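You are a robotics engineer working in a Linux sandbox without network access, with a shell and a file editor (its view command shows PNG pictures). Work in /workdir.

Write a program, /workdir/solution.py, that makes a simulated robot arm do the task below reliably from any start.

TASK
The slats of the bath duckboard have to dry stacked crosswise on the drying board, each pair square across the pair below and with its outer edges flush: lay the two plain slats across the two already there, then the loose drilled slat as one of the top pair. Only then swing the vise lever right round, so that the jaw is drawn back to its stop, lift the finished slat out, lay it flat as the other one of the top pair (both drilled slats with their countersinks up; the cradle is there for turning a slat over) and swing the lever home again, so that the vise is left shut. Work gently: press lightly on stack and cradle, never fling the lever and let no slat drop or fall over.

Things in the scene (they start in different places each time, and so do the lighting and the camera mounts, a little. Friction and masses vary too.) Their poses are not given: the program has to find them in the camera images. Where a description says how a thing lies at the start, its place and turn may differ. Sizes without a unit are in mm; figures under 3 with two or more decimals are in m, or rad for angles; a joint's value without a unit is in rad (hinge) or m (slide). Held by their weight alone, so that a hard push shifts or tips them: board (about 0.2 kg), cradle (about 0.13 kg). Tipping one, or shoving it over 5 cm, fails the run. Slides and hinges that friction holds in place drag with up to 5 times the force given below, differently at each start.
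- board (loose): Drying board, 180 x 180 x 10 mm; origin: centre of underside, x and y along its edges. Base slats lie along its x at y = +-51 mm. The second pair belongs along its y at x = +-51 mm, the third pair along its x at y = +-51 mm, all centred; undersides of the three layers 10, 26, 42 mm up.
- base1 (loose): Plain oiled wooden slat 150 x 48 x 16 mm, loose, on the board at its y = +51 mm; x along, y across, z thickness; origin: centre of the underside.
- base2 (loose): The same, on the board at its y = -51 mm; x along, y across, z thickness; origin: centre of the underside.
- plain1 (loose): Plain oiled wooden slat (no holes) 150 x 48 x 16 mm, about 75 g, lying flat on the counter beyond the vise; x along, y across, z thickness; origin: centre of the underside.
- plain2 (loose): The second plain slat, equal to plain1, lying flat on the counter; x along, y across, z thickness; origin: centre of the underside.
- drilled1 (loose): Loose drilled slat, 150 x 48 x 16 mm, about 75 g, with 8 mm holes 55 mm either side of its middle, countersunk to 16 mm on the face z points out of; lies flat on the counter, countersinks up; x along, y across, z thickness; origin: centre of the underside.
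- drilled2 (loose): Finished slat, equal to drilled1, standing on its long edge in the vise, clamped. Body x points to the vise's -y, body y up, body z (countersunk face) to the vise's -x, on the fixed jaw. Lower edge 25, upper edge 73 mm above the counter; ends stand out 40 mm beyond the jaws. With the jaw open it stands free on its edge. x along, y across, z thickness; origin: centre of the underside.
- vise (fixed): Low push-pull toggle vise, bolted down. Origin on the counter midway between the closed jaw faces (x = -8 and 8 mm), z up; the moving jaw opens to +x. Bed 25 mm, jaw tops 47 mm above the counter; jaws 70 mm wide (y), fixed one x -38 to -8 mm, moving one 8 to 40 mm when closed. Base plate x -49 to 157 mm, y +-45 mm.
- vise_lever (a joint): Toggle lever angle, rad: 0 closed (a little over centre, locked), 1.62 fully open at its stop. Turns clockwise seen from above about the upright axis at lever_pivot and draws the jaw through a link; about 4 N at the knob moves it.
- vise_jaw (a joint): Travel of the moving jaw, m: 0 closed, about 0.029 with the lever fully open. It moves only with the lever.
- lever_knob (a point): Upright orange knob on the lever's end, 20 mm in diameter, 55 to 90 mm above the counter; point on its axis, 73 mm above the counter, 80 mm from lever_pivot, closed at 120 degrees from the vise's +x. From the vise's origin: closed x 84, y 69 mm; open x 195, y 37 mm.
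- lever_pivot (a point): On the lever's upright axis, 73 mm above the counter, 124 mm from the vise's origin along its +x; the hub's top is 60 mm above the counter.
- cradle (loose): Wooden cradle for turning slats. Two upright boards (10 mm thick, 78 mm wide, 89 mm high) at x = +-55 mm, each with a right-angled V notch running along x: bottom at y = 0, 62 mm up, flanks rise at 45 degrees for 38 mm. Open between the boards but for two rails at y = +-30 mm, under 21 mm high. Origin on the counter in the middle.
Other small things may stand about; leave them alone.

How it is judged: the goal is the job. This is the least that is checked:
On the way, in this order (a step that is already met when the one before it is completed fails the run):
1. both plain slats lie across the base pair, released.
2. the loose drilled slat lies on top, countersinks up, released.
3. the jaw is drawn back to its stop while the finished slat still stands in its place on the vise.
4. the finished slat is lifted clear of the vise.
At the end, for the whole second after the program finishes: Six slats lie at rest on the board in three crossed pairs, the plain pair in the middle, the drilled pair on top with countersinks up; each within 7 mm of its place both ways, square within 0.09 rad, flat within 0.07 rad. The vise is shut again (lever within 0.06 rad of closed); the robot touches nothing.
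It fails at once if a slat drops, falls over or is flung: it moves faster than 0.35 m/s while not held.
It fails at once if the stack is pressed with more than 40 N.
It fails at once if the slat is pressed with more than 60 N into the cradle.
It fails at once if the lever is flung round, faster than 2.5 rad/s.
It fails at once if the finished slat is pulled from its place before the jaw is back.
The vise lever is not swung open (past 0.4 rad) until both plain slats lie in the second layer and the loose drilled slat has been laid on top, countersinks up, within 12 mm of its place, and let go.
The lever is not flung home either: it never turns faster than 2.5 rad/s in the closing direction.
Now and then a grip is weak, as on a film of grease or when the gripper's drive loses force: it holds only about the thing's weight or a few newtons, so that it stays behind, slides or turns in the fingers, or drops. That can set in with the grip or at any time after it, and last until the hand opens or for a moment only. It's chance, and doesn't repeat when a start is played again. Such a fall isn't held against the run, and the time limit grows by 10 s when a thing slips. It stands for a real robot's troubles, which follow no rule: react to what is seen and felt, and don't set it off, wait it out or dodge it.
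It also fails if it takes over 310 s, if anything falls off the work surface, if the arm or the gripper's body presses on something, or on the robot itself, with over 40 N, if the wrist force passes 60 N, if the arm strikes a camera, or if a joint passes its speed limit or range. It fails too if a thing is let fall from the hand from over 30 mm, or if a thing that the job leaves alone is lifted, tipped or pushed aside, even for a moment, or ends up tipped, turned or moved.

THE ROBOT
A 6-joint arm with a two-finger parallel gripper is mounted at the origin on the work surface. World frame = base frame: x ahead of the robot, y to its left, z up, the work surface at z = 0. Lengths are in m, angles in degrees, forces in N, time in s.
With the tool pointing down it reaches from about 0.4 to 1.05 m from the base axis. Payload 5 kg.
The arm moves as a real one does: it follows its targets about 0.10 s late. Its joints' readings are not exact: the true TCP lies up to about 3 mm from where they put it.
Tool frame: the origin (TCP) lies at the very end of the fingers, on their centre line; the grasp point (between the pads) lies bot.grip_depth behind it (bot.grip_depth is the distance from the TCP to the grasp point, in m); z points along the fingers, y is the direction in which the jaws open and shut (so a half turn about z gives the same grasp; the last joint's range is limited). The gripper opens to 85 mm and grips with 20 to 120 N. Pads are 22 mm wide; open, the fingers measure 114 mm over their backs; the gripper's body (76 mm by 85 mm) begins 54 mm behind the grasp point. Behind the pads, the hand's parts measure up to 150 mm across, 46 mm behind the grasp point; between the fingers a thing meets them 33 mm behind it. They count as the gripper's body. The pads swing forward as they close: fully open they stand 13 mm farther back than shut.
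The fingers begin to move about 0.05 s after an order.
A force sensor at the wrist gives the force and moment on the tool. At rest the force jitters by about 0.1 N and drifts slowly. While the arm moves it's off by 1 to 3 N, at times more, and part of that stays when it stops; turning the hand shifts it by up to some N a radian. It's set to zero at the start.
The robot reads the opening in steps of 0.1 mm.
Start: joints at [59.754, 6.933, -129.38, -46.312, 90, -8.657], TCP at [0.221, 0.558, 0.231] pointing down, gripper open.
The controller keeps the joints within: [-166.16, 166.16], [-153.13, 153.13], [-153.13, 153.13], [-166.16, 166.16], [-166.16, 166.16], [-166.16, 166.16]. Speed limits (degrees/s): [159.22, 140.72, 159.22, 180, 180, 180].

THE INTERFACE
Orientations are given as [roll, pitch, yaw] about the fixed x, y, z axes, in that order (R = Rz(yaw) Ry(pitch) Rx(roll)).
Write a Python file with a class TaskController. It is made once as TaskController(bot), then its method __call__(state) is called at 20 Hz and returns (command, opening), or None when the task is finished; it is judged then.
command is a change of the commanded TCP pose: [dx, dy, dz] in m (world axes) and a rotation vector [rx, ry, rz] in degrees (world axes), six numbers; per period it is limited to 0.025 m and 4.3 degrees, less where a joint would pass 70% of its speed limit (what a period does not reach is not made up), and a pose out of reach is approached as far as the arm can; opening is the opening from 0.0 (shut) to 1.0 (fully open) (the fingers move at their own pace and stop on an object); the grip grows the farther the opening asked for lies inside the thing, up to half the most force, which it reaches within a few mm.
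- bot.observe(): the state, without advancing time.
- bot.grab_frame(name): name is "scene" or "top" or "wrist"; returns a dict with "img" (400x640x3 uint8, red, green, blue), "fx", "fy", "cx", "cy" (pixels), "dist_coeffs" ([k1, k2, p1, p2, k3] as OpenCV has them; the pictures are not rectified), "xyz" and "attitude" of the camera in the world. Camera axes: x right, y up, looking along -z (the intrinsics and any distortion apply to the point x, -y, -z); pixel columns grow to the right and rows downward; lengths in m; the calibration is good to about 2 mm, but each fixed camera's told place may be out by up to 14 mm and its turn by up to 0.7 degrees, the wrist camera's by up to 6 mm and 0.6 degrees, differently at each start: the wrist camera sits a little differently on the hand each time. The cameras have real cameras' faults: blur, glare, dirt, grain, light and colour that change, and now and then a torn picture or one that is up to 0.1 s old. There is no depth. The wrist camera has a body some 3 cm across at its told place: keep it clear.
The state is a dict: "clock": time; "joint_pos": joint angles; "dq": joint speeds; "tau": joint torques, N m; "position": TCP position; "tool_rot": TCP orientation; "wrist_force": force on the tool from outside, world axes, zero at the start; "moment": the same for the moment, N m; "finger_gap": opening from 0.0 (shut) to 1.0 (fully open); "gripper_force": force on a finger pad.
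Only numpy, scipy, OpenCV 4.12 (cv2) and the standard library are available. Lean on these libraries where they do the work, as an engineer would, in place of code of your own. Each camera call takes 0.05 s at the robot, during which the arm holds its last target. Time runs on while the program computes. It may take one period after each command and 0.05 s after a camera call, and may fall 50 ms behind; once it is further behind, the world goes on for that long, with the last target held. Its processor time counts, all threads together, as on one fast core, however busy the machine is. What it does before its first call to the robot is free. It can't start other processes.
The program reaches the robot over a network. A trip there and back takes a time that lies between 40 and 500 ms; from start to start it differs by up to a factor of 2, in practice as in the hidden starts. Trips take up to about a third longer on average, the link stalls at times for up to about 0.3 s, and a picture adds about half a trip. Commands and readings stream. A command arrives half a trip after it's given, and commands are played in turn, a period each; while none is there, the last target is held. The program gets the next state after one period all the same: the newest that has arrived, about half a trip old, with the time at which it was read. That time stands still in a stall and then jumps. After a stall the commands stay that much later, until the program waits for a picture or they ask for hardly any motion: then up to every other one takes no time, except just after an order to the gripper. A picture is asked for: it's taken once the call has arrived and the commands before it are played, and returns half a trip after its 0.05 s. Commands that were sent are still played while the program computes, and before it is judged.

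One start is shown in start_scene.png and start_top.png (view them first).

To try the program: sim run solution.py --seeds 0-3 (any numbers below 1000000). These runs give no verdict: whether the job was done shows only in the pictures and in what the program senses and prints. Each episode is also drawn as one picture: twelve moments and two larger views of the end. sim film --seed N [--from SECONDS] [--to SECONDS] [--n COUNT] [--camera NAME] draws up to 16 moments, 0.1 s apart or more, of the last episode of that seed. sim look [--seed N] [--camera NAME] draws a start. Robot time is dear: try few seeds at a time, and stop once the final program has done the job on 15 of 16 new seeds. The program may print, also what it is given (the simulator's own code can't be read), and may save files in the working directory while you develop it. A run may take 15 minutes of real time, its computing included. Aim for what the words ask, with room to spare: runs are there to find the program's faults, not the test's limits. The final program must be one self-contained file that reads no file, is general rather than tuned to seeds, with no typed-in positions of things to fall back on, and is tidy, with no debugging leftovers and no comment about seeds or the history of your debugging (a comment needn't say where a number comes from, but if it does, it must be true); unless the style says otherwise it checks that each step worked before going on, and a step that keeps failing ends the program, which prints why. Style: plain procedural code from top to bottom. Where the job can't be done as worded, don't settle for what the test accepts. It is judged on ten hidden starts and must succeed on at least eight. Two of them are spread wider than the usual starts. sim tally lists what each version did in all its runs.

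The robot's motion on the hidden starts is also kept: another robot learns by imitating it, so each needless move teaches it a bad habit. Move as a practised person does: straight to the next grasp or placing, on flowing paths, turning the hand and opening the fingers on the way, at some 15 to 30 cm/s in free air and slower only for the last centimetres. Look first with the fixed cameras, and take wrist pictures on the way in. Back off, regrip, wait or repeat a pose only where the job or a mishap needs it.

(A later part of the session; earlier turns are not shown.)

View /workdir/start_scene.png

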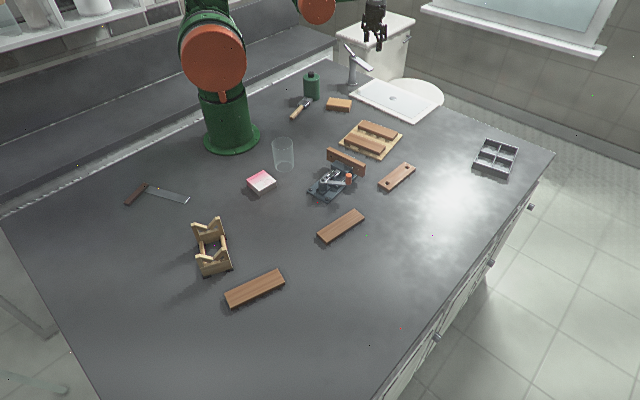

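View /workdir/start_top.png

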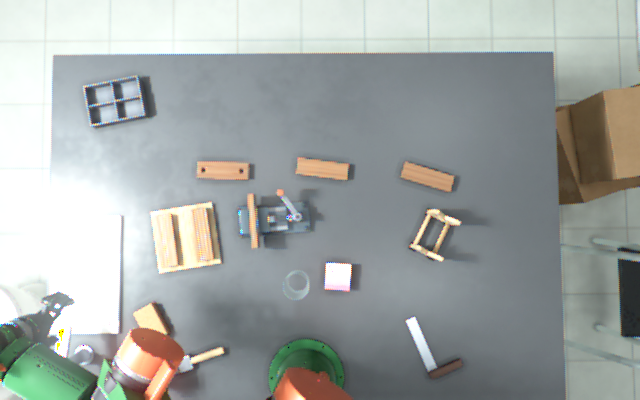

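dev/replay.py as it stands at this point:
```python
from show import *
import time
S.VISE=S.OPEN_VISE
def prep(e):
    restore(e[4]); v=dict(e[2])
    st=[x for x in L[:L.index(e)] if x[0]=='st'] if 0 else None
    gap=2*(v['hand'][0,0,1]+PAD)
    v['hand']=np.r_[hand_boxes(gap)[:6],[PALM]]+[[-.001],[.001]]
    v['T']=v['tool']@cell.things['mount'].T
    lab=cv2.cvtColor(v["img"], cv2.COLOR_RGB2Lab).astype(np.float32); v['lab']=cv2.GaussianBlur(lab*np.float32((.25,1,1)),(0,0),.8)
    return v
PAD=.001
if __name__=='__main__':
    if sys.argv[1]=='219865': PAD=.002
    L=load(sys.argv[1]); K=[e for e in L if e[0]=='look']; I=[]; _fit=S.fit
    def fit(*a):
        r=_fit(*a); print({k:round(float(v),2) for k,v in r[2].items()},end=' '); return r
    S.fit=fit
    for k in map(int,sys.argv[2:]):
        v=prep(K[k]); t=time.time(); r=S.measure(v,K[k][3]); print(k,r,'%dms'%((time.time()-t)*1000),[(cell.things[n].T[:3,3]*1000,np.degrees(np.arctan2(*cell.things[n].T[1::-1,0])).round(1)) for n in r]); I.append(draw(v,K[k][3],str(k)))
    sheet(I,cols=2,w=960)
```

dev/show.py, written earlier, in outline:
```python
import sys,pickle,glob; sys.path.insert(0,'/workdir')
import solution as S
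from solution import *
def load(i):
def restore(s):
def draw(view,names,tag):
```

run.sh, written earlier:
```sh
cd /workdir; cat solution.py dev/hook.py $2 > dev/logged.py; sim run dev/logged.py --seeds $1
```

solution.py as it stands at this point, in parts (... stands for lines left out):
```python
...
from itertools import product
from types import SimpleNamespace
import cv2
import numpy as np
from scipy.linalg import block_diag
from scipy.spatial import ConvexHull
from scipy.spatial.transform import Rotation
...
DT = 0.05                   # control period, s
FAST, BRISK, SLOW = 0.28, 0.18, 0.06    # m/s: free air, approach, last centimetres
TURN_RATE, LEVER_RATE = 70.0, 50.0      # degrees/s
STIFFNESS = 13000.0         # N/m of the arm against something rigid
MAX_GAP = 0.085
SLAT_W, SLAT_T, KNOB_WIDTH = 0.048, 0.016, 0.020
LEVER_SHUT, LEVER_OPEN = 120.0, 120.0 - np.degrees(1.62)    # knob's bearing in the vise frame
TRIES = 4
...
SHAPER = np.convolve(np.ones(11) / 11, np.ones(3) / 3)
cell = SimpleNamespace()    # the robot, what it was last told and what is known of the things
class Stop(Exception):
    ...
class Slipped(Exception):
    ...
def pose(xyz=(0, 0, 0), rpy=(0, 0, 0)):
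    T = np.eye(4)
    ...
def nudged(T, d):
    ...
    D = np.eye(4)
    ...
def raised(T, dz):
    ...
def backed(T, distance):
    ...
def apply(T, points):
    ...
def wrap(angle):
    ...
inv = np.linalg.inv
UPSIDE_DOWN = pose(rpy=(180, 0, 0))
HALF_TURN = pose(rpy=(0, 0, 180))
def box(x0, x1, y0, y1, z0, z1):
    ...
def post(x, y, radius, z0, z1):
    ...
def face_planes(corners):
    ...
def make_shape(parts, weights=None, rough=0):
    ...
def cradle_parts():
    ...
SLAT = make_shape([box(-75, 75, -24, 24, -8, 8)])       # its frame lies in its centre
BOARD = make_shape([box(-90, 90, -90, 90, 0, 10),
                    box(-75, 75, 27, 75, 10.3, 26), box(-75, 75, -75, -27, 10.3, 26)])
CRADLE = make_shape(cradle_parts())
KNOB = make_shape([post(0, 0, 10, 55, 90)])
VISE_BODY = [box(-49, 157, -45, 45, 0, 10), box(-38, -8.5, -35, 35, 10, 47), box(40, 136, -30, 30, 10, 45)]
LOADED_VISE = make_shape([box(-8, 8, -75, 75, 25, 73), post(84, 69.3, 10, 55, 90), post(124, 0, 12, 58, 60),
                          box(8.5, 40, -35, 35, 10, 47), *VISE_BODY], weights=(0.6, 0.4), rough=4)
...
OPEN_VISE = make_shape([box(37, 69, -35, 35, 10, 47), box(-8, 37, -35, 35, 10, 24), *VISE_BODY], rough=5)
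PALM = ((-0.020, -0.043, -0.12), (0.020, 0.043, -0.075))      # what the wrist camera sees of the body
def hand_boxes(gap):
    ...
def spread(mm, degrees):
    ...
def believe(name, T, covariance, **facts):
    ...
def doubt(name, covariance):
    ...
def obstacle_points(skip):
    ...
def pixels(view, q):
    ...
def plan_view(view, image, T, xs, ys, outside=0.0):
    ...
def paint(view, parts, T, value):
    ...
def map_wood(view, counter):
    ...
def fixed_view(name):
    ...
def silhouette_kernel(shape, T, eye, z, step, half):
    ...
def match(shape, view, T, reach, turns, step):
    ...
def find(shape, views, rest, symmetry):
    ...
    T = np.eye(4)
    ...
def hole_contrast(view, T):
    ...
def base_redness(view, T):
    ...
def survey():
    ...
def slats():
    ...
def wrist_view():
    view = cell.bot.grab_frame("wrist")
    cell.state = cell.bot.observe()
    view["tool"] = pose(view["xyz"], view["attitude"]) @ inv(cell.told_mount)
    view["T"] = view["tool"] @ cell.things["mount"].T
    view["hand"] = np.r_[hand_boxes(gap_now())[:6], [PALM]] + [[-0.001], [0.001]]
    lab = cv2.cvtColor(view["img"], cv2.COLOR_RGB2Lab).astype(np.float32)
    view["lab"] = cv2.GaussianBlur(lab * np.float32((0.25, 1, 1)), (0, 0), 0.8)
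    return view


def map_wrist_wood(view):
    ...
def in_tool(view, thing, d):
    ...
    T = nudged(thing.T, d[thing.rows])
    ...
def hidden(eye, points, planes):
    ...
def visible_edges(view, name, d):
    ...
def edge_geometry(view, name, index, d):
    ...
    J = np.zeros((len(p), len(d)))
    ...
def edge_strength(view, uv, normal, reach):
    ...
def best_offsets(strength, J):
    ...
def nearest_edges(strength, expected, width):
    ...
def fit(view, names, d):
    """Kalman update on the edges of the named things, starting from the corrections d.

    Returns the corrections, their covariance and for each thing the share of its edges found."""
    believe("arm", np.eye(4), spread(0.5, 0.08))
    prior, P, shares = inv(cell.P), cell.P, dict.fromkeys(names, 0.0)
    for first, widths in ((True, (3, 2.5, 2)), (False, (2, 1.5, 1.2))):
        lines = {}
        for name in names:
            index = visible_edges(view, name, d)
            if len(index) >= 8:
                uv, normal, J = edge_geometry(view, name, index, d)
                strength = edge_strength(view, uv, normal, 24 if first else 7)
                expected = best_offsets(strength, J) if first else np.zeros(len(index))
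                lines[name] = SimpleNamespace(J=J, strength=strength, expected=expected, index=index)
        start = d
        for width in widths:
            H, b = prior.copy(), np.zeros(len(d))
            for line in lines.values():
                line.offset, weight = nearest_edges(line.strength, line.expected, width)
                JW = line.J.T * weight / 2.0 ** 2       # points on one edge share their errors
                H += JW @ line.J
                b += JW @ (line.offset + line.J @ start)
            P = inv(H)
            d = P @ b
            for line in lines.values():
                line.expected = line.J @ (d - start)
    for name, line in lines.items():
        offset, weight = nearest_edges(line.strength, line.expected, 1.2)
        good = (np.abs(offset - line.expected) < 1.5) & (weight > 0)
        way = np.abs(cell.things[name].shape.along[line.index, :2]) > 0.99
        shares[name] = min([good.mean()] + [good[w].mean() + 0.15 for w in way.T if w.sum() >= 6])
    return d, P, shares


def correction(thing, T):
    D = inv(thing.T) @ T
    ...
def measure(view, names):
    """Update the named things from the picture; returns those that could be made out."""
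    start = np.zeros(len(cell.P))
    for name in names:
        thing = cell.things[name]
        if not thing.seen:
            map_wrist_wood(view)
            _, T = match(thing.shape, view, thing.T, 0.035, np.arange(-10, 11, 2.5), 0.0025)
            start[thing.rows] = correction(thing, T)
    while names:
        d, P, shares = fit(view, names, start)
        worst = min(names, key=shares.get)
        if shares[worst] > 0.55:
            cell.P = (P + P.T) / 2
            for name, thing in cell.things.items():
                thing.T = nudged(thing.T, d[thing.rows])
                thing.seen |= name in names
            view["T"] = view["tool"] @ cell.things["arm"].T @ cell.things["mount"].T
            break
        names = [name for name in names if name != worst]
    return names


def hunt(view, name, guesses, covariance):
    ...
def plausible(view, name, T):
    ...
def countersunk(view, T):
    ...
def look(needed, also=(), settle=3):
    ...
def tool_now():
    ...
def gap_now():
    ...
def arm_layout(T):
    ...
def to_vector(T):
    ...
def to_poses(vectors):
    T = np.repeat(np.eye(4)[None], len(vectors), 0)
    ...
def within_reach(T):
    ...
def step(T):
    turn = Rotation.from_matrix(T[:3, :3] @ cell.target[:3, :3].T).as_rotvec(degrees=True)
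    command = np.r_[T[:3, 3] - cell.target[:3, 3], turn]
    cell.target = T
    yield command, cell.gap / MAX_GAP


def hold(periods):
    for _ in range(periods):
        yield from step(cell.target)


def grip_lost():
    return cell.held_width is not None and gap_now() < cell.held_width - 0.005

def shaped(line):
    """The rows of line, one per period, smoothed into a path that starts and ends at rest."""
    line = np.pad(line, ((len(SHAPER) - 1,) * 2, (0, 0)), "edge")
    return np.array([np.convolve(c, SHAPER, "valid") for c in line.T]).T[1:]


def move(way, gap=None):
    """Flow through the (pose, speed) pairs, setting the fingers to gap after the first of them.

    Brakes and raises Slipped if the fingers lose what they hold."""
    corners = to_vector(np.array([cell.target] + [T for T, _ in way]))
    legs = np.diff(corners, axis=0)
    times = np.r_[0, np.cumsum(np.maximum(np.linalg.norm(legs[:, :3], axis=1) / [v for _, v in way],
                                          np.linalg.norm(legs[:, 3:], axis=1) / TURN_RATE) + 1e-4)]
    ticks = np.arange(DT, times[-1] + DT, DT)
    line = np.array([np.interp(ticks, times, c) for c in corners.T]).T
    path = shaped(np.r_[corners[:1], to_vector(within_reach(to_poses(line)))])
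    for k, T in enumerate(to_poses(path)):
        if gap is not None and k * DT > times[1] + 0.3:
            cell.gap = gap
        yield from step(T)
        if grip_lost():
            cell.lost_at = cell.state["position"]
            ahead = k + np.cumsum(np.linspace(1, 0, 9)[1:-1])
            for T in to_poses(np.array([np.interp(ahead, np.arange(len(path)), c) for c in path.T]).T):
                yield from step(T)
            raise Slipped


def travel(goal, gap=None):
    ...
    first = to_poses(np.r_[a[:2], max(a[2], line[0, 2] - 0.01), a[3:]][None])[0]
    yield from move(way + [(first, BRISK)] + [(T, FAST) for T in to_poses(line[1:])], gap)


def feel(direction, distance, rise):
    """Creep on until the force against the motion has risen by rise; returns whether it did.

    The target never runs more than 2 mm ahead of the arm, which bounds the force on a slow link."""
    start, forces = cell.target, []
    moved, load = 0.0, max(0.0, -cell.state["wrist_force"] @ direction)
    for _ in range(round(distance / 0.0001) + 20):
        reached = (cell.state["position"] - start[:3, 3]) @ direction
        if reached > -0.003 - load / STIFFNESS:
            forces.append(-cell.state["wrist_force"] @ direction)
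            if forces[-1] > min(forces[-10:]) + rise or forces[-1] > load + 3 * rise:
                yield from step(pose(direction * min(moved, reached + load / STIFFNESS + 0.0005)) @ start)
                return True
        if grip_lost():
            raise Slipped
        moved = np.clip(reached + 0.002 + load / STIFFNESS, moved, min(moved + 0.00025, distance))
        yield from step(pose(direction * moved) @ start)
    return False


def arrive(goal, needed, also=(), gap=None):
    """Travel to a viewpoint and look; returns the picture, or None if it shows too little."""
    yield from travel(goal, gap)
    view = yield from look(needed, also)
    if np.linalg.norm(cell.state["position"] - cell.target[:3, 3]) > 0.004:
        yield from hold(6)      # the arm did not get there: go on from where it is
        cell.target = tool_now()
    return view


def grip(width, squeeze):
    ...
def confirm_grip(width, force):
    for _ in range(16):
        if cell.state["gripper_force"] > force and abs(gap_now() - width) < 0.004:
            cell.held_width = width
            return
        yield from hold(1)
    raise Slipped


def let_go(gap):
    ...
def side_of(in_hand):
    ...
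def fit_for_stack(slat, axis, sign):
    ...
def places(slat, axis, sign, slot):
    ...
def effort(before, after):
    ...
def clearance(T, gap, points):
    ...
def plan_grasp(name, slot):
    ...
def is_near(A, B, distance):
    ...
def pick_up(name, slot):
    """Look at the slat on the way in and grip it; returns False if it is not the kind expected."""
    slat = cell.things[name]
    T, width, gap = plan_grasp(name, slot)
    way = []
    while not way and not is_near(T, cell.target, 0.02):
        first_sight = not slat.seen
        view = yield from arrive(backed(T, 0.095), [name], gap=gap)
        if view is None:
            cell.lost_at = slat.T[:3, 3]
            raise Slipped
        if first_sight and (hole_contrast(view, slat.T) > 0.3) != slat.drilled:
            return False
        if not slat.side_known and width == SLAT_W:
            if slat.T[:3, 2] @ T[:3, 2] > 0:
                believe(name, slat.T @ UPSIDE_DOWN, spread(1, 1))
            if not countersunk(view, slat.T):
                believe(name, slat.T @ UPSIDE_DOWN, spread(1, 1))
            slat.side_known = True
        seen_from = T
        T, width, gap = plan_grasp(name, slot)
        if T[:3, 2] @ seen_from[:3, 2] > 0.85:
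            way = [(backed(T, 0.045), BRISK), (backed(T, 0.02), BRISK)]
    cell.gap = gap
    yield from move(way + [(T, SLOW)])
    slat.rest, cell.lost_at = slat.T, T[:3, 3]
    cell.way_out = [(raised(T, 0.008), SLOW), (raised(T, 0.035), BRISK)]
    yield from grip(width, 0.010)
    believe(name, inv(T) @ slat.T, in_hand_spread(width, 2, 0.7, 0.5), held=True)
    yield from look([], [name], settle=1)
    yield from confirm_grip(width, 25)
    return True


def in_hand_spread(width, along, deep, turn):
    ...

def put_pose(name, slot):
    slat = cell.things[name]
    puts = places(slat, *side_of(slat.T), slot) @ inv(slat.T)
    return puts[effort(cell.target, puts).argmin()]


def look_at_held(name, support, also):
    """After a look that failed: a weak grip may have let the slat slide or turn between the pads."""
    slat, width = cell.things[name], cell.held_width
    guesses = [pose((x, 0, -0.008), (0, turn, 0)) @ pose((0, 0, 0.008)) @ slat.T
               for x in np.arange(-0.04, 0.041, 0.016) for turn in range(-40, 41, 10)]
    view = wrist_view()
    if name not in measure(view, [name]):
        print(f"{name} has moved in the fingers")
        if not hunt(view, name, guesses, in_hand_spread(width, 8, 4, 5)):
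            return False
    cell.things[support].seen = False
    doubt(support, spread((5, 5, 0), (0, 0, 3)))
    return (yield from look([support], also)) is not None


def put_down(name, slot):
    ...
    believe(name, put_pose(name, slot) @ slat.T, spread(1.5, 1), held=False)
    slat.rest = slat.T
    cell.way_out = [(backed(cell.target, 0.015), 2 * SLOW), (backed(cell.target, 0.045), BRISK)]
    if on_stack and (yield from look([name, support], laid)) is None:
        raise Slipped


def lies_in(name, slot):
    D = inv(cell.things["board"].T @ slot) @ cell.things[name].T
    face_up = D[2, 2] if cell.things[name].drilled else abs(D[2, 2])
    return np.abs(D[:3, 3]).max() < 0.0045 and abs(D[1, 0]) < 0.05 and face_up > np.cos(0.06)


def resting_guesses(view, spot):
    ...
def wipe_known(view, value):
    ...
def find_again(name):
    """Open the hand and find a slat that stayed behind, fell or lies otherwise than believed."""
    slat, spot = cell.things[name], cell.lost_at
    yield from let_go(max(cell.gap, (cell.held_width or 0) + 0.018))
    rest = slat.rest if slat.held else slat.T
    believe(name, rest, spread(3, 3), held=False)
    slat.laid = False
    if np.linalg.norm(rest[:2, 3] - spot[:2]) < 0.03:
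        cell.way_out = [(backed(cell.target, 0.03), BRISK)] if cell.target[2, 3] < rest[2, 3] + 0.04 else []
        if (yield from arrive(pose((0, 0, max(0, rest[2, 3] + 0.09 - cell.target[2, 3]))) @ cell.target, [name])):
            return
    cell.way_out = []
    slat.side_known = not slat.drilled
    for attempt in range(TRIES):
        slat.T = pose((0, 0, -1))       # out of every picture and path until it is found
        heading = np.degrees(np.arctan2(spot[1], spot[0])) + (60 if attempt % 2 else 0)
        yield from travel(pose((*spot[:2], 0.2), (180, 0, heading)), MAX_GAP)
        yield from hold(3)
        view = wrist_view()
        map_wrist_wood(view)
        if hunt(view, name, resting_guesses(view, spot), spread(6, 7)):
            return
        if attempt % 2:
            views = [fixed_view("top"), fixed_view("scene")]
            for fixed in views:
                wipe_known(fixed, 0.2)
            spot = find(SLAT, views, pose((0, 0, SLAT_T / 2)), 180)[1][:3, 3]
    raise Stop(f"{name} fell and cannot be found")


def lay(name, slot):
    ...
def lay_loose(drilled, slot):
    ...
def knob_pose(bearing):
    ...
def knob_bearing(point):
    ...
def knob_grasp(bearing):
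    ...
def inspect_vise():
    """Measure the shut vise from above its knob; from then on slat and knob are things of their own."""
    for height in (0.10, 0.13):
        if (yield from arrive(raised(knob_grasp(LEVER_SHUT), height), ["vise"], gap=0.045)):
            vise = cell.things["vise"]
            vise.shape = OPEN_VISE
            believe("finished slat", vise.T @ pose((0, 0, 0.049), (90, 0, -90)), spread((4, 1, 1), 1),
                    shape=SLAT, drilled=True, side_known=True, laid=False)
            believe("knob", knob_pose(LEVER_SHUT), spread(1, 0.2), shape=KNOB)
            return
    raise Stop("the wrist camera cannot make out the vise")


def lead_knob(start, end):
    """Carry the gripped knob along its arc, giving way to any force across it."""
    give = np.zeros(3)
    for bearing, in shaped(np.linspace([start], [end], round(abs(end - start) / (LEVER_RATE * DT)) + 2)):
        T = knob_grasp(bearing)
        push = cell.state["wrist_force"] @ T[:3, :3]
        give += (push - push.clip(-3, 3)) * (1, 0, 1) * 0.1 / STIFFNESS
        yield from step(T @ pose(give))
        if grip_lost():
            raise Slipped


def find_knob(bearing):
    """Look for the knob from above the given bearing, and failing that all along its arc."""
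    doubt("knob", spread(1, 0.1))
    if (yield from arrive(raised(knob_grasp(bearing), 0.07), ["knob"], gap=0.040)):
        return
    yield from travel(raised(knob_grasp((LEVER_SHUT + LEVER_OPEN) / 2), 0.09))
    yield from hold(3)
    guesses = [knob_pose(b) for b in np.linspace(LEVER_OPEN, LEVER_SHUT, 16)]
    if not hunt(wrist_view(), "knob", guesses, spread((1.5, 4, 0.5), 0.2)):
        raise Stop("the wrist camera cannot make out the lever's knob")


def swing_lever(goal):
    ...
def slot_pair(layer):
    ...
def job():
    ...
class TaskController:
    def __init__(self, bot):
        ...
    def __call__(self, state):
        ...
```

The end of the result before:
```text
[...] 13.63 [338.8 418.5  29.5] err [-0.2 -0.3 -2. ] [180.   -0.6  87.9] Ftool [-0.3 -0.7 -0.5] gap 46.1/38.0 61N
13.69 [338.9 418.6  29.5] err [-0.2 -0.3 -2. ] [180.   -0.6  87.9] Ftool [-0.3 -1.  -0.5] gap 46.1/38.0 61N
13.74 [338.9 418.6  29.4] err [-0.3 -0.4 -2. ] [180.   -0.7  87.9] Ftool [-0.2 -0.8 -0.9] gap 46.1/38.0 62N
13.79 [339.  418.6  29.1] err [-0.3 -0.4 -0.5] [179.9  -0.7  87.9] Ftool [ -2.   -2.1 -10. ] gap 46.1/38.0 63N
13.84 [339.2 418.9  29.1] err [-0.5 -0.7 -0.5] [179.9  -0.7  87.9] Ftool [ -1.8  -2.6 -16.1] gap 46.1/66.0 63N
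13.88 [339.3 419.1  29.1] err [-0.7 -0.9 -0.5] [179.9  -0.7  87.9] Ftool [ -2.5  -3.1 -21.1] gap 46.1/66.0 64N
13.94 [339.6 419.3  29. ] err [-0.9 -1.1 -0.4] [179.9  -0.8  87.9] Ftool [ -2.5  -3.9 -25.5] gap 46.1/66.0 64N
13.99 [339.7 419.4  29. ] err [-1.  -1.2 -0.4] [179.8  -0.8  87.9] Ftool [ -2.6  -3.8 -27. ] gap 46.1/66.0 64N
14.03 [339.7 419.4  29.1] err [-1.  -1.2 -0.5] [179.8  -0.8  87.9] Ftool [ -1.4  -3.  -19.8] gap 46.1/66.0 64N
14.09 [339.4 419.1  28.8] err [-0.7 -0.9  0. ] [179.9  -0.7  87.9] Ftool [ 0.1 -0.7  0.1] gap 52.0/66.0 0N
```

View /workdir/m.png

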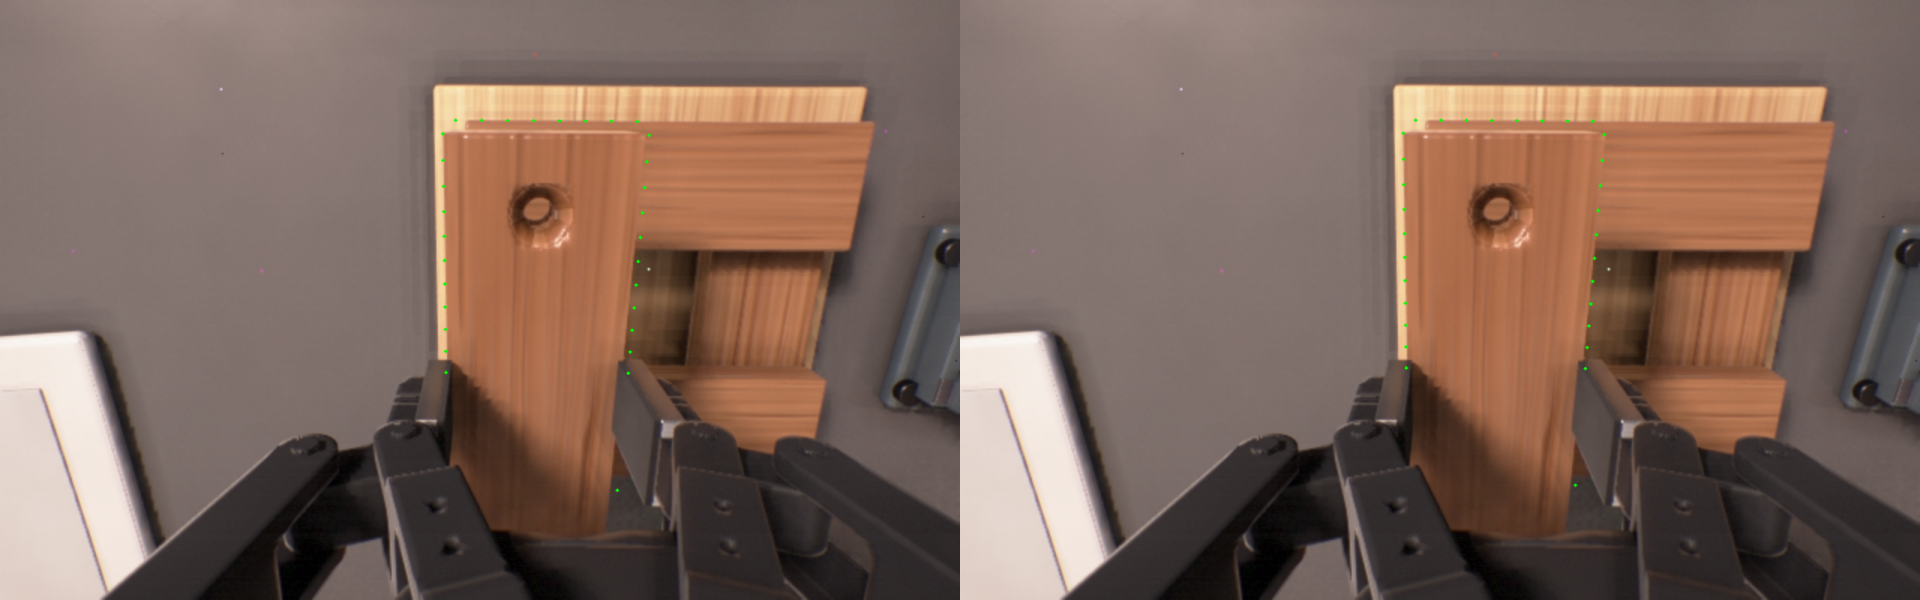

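```bash
cd /workdir/dev; cat > t8.py <<'E'
from replay import *
L=load('220195_8459'); K=[e for e in L if e[0]=='look']; I=[]
restore(K[9][5]); print(cell.things['slat 1'].T[:3,3]*1000); I.append(draw(K[9][2],['slat 1'],'')[100:800,500:1000])
v=prep(K[10]); t=cell.things['slat 1']; T0=t.T
for dz in (0,4,8,12):
    believe('slat 1',pose((0,0,dz/1000))@T0,in_hand_spread(SLAT_W,1,3,2)); d,P,sh=fit(v,['slat 1'],np.zeros(len(cell.P))); t.T=nudged(t.T,d[t.rows]); print(dz,t.T[:3,3]*1000,np.degrees(t.T[2,0]),sh)
    if dz in(0,8): I.append(draw(v,['slat 1'],'')[100:800,500:1000])
cv2.imwrite('../m.png',cv2.resize(np.hstack(I),None,fx=1.3,fy=1.3))
print([e[1]['position'][2] for e in L if e[0]=='st'][-5:],[e[1]['wrist_force'] for e in L if e[0]=='st'][-3:])
E
python3 t8.py
```

View /workdir/m.png

```text
[-0.4 -0.1 -6.5]
0 [-0.7 -0.1 -3.2] 0.2450060922157225 {'slat 1': np.float64(0.8666666666666667)}
4 [-0.7 -0.1 -2. ] -0.3700777306885832 {'slat 1': np.float64(0.9545454545454546)}
8 [-0.7 -0.1 -1. ] -0.68943500604841 {'slat 1': np.float64(0.9545454545454546)}
12 [-0.7 -0.1  0.1] -0.8646967608897789 {'slat 1': np.float64(0.8863636363636364)}
[np.float64(0.07886023714593487), np.float64(0.0732631926291597), np.float64(0.06778890154433773), np.float64(0.06243334177037937), np.float64(0.05814032319439)] [array([ 1.3, -0.5, -1.4]), array([ 2.2,  0.4, -1. ]), array([ 2. , -0.2, -1.2])]
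```

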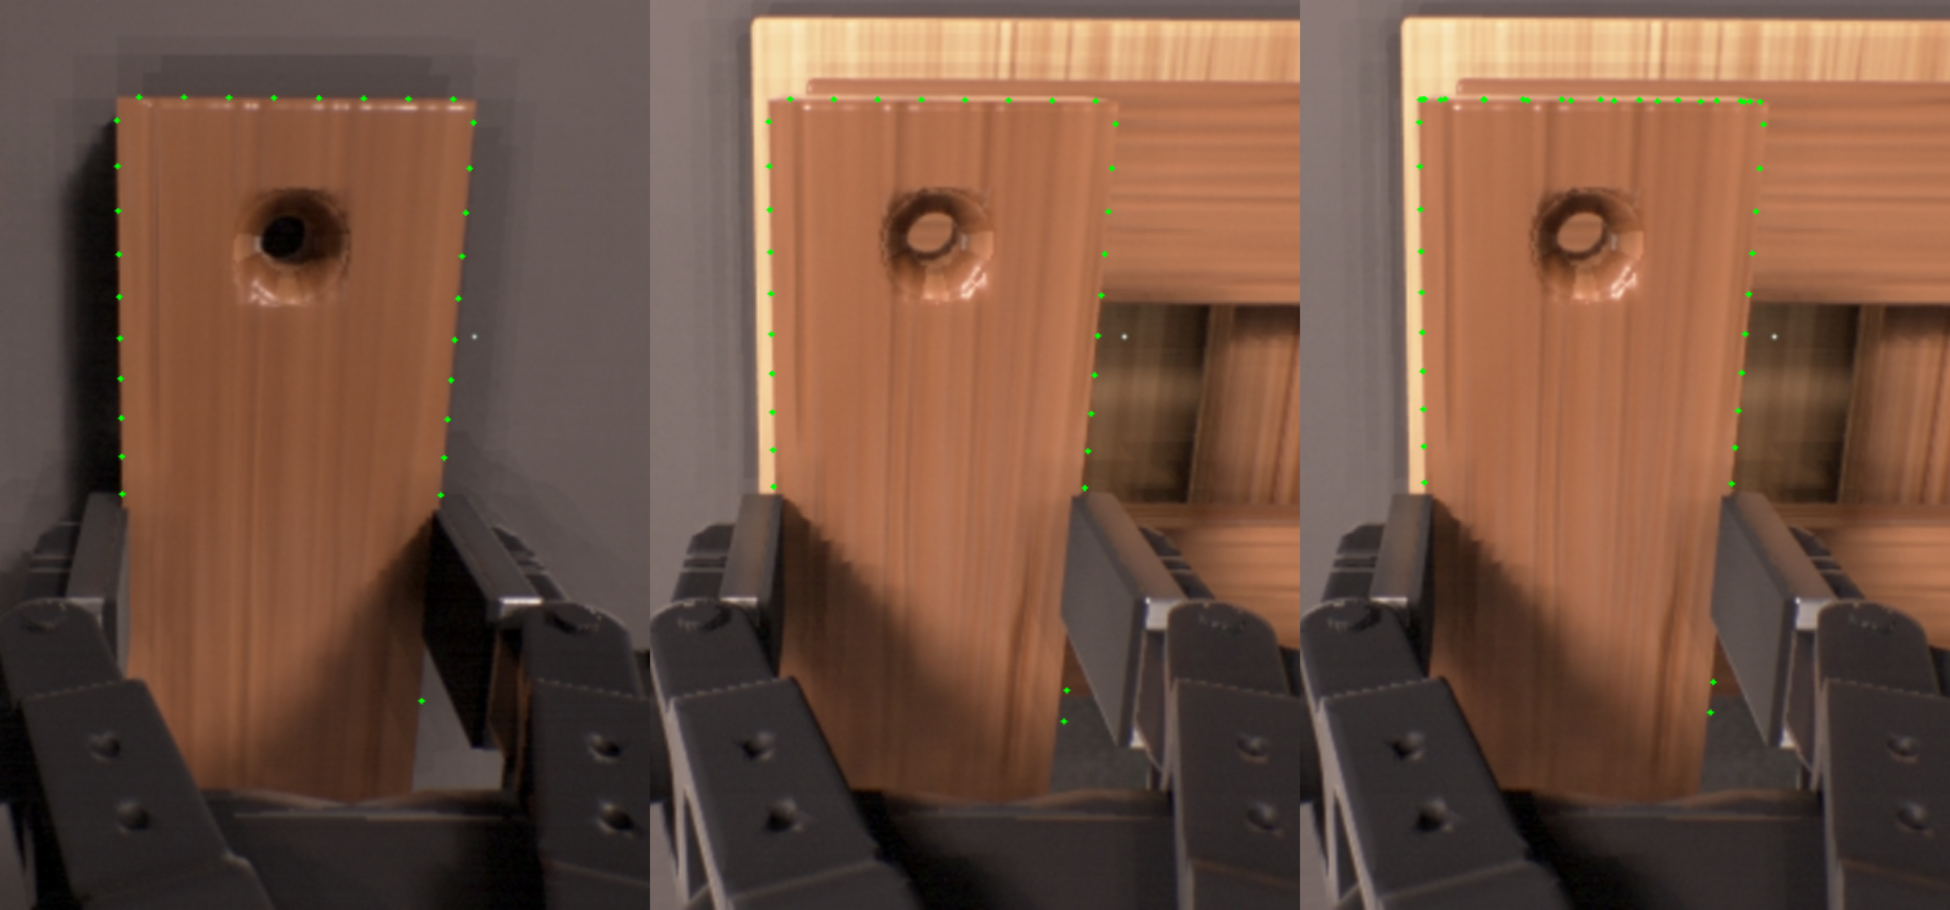

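```bash
cd /workdir; cat > dev/ed.py <<'E'
s=open('/workdir/solution.py').read()
def rep(a,b):
    global s
    assert s.count(a)>=1,a
    s=s.replace(a,b)
def between(a,b,new):
    global s
    i=s.index(a); j=s.index(b,i); s=s[:i]+new+s[j:]
def save(): open('/workdir/solution.py','w').write(s)
E
cd dev; python3 - <<'E'
from ed import *
rep("weight / 2.0 ** 2 ","weight / 1.5 ** 2 ")
rep('''                thing.seen |= name in names
''','''                if name in names:
                    thing.seen, thing.share = True, shares[name]
''')
rep('''    cell.target = T
    yield command, cell.gap / MAX_GAP
''','''    cell.target = T
    yield command, cell.gap / MAX_GAP
    if cell.held_width:
        cell.shaken |= (abs(gap_now() - cell.held_gap) > 0.0005
                        or cell.state["gripper_force"] < 0.6 * cell.held_force)


def note_grip():
    """From now on any change in the grip marks the held thing as shaken."""
    cell.held_gap, cell.held_force, cell.shaken = gap_now(), cell.state["gripper_force"], False
''')
rep('''            cell.held_width = width
''','''            cell.held_width = width
            note_grip()
''')
rep('''def move(way, gap=None):''','''def move(way, gap=None, wary=False):''')
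rep('''    Brakes and raises Slipped if the fingers lose what they hold."""''','''    Brakes and raises Slipped if the fingers lose what they hold; a wary move also breaks off if
    the grip only falters.  Returns whether the end was reached."""''')
rep('''        if grip_lost():
            cell.lost_at''','''        if grip_lost() or (wary and cell.shaken):
            cell.lost_at''')
rep('''                yield from step(T)
            raise Slipped
''','''                yield from step(T)
            if grip_lost():
                raise Slipped
            return False
    return True
''')
rep("more than 2 mm ahead","more than 1.5 mm ahead")
rep("reached + 0.002 + load / STIFFNESS, moved, min(moved + 0.00025, distance)","reached + 0.0015 + load / STIFFNESS, moved, min(moved + 0.0002, distance)")
rep("reached + load / STIFFNESS + 0.0005)","reached + load / STIFFNESS + 0.0002)")
rep("(1, 0, 1) * 0.1 / STIFFNESS","(1, 0, 1) * 0.05 / STIFFNESS")
between("def look_at_held","def lies_in",'''def viewpoint(name, slot, height):
    """A tool pose above the place to put the slat, with bare counter behind the slat's near end."""
    slat, T = cell.things[name], raised(put_pose(name, slot), height)
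    if not fit_for_stack(slat, *side_of(slat.T)):
        return backed(T, 0.02)
    S, eye = T @ slat.T, (T @ cell.things["mount"].T)[:3, 3]
    along = S[:3, 0] * np.sign(slat.T[0, 0])
    end = S[:3, 3] + 0.075 * along
    behind = eye + (end - eye) * eye[2] / (eye[2] - end[2])
    return pose(along * max(0, 0.105 - (behind - S[:3, 3]) @ along)) @ T


def look_before_putting(name, support, laid):
    """Measure the held slat, which a weak grip may have let slide or turn, and its support."""
    slat, width, before = cell.things[name], cell.held_width, cell.things[name].T
    yield from hold(3)
    view = wrist_view()
    if grip_lost():
        cell.lost_at = cell.state["position"]
        raise Slipped
    doubt(name, in_hand_spread(width, 2.5, 2.5, 2))
    held = measure(view, [name])
    if cell.shaken or not held or slat.share < 0.75:
        guesses = [pose((x, 0, -0.004), (0, turn, 0)) @ pose((0, 0, 0.008)) @ before
                   for x in np.arange(-0.045, 0.046, 0.015) for turn in range(-40, 41, 10)]
        held = hunt(view, name, guesses, in_hand_spread(width, 7, 6, 5))
    note_grip()
    doubt(support, spread(0.4, 0.05))
    if support not in measure(view, [support, *laid]):
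        cell.things[support].seen = False
        doubt(support, spread((5, 5, 0), (0, 0, 3)))
        return support in measure(view, [support]) and held
    return held


def put_down(name, slot):
    """Carry the held slat to its slot or to the cradle, set it down by feel and let go."""
    slat, width = cell.things[name], cell.held_width
    on_stack = fit_for_stack(slat, *side_of(slat.T))
    support = "board" if on_stack else "cradle"
    laid = [n for n, s in slats().items() if s.laid and on_stack]
    as_gripped = apply(slat.T, SLAT.parts[0])
    for attempt in range(TRIES):
        yield from travel(viewpoint(name, slot, 0.06 + 0.01 * attempt))
        if not (yield from look_before_putting(name, support, laid)):
            continue
        slid = np.abs(apply(slat.T, SLAT.parts[0]) - as_gripped)[:, 2].max()
        spare = (0.0025 if on_stack else 0.004) + np.clip(slid - 0.002, 0, 0.004)
        T = put_pose(name, slot)
        way = [(raised(T, spare + 0.03), BRISK), (raised(T, spare + 0.016), BRISK), (raised(T, spare), SLOW)]
        if (yield from move(way, wary=True)):
            break
    else:
        raise Stop(f"the wrist camera cannot make out the {support} and the held slat")
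    cell.lost_at = T[:3, 3]
    yield from feel(np.array([0, 0, -1.0]), 2 * spare + 0.003, 2.5)
    yield from let_go(width + 0.018)
    believe(name, T @ slat.T, spread(1.5, 1), held=False)
    cell.way_out = [(backed(cell.target, 0.015), 2 * SLOW), (backed(cell.target, 0.045), BRISK)]
    if on_stack and (yield from look([name, support], laid)) is None:
        raise Slipped


''')
between("def arrive","def grip(",'''def arrive(goal, name, gap=None):
    """Travel to a viewpoint and look; returns the picture, or None if it does not show the thing."""
    yield from travel(goal, gap)
    return (yield from look([name]))


''')
rep('[name], gap=gap)','name, gap)')
rep('@ cell.target, [name])','@ cell.target, name)')
rep('["vise"], gap=0.045','"vise", 0.045'); rep('["knob"], gap=0.040','"knob", 0.040')
rep('''    view["hand"] = np.r_''','''    if np.linalg.norm(cell.state["position"] - cell.target[:3, 3]) > 0.006:
        cell.target = tool_now()        # the arm did not get there: go on from where it is
    view["hand"] = np.r_''')
save()
E
cat >> hook.py <<'E'
_mv=move
def move(way,*a,**k):
    if k.get('wary'): _put('note',cell.state['clock'],'descend to z %.1f'%(way[-1][0][2,3]*1000))
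    return (yield from _mv(way,*a,**k))
E
cat > brief.py <<'E'
from show import *
for id in sys.argv[1:]:
    L=load(id); fm=0; out=[]; pend=None; low=[]
    for e in L:
        if e[0]=='st':
            fm=max(fm,np.linalg.norm(e[1]['wrist_force']))
            if pend and e[1]['clock']>pend[0]+.6: out.append('%s/%.0fN'%(pend[1],fm)); pend=None; fm=0
        if e[0]=='note':
            if e[2].startswith('feel'):
                pend=(e[1],('' if 'True' in e[2] else 'NOTOUCH')+e[2].split()[3])
                if fm>22: out.append('(%.0fN)'%fm)
                fm=0
            elif ' off ' in e[2] and 'e+' not in e[2].split('rot')[0]: out.append(e[2][e[2].index('['):e[2].index(']')+1])
        if e[0]=='look':
            for n,v in (e[6][-1] if e[6] else {}).items():
                if v<.7: low.append('%.0f:%s %.2f'%(e[1],n,v))
    print(id,' '.join(out),'\n    low:',low)
E
cd ..; bash dev/run.sh 5,7,8,12 2>&1 | tee out.txt | grep -v drawn; cd dev; python3 brief.py $(grep ' log ' ../out.txt | awk '{print $2}')
```

```text
seed 5: ran (79.2 s, 1.31 s of it while the program computed)
  peaks (forces smoothed over 0.04 s; joint_speed as a share of its limit): {'wrist_N': 31.69, 'joint_speed': 0.53}
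  printed:
    log 220450_13808
    done: six slats are stacked and the vise is shut
seed 7: ran (28.87 s, 1.33 s of it while the program computed)
  peaks (forces smoothed over 0.04 s; joint_speed as a share of its limit): {'wrist_N': 14.51, 'joint_speed': 0.27}
  printed:
    log 220450_13809
    stopped: the wrist camera cannot make out the board and the held slat
seed 8: ran (26.81 s, 1.48 s of it while the program computed)
  peaks (forces smoothed over 0.04 s; joint_speed as a share of its limit): {'wrist_N': 23.81, 'joint_speed': 0.25}
  printed:
    log 220450_13811
    stopped: the wrist camera cannot make out the board and the held slat
seed 12: ran (29.04 s, 1.52 s of it while the program computed)
  peaks (forces smoothed over 0.04 s; joint_speed as a share of its limit): {'wrist_N': 15.46, 'joint_speed': 0.27}
  printed:
    log 220450_13814
    slat 2 is not where it should be: looking for it
    stopped: the wrist camera cannot make out the board and the held slat
4 run
220450_13808 [ 0.5 -0.7 -1.5] 4.4/21N [ 0.2 -0.9 -1. ] 3.1/16N [0.2 1.3 1.5] 0.1/2N (22N) NOTOUCH-0.7/21N [ -32.8 -499.5   33.6] 3.2/13N [0.3 0.1 2.4] 0.8/11N (31N) 1.2/21N 
    low: ['76:knob 0.51', '77:knob 0.63']
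220450_13809 [ 2.  -0.6 -0.5] 3.5/15N 
    low: ['10:board 0.57', '14:board 0.64', '24:board 0.33', '25:board 0.23', '26:board 0.21', '27:board 0.21']
220450_13811 [ 0.6 -1.1 -1.4] 4.1/25N 
    low: ['10:board 0.69', '13:board 0.65', '22:board 0.47', '23:board 0.30', '24:board 0.33', '25:board 0.37']
220450_13814 2.9/17N [-0.8 -0.  -0.5] 
    low: ['9:board 0.61', '24:board 0.34', '25:board 0.43', '26:board 0.41', '28:board 0.47']
```

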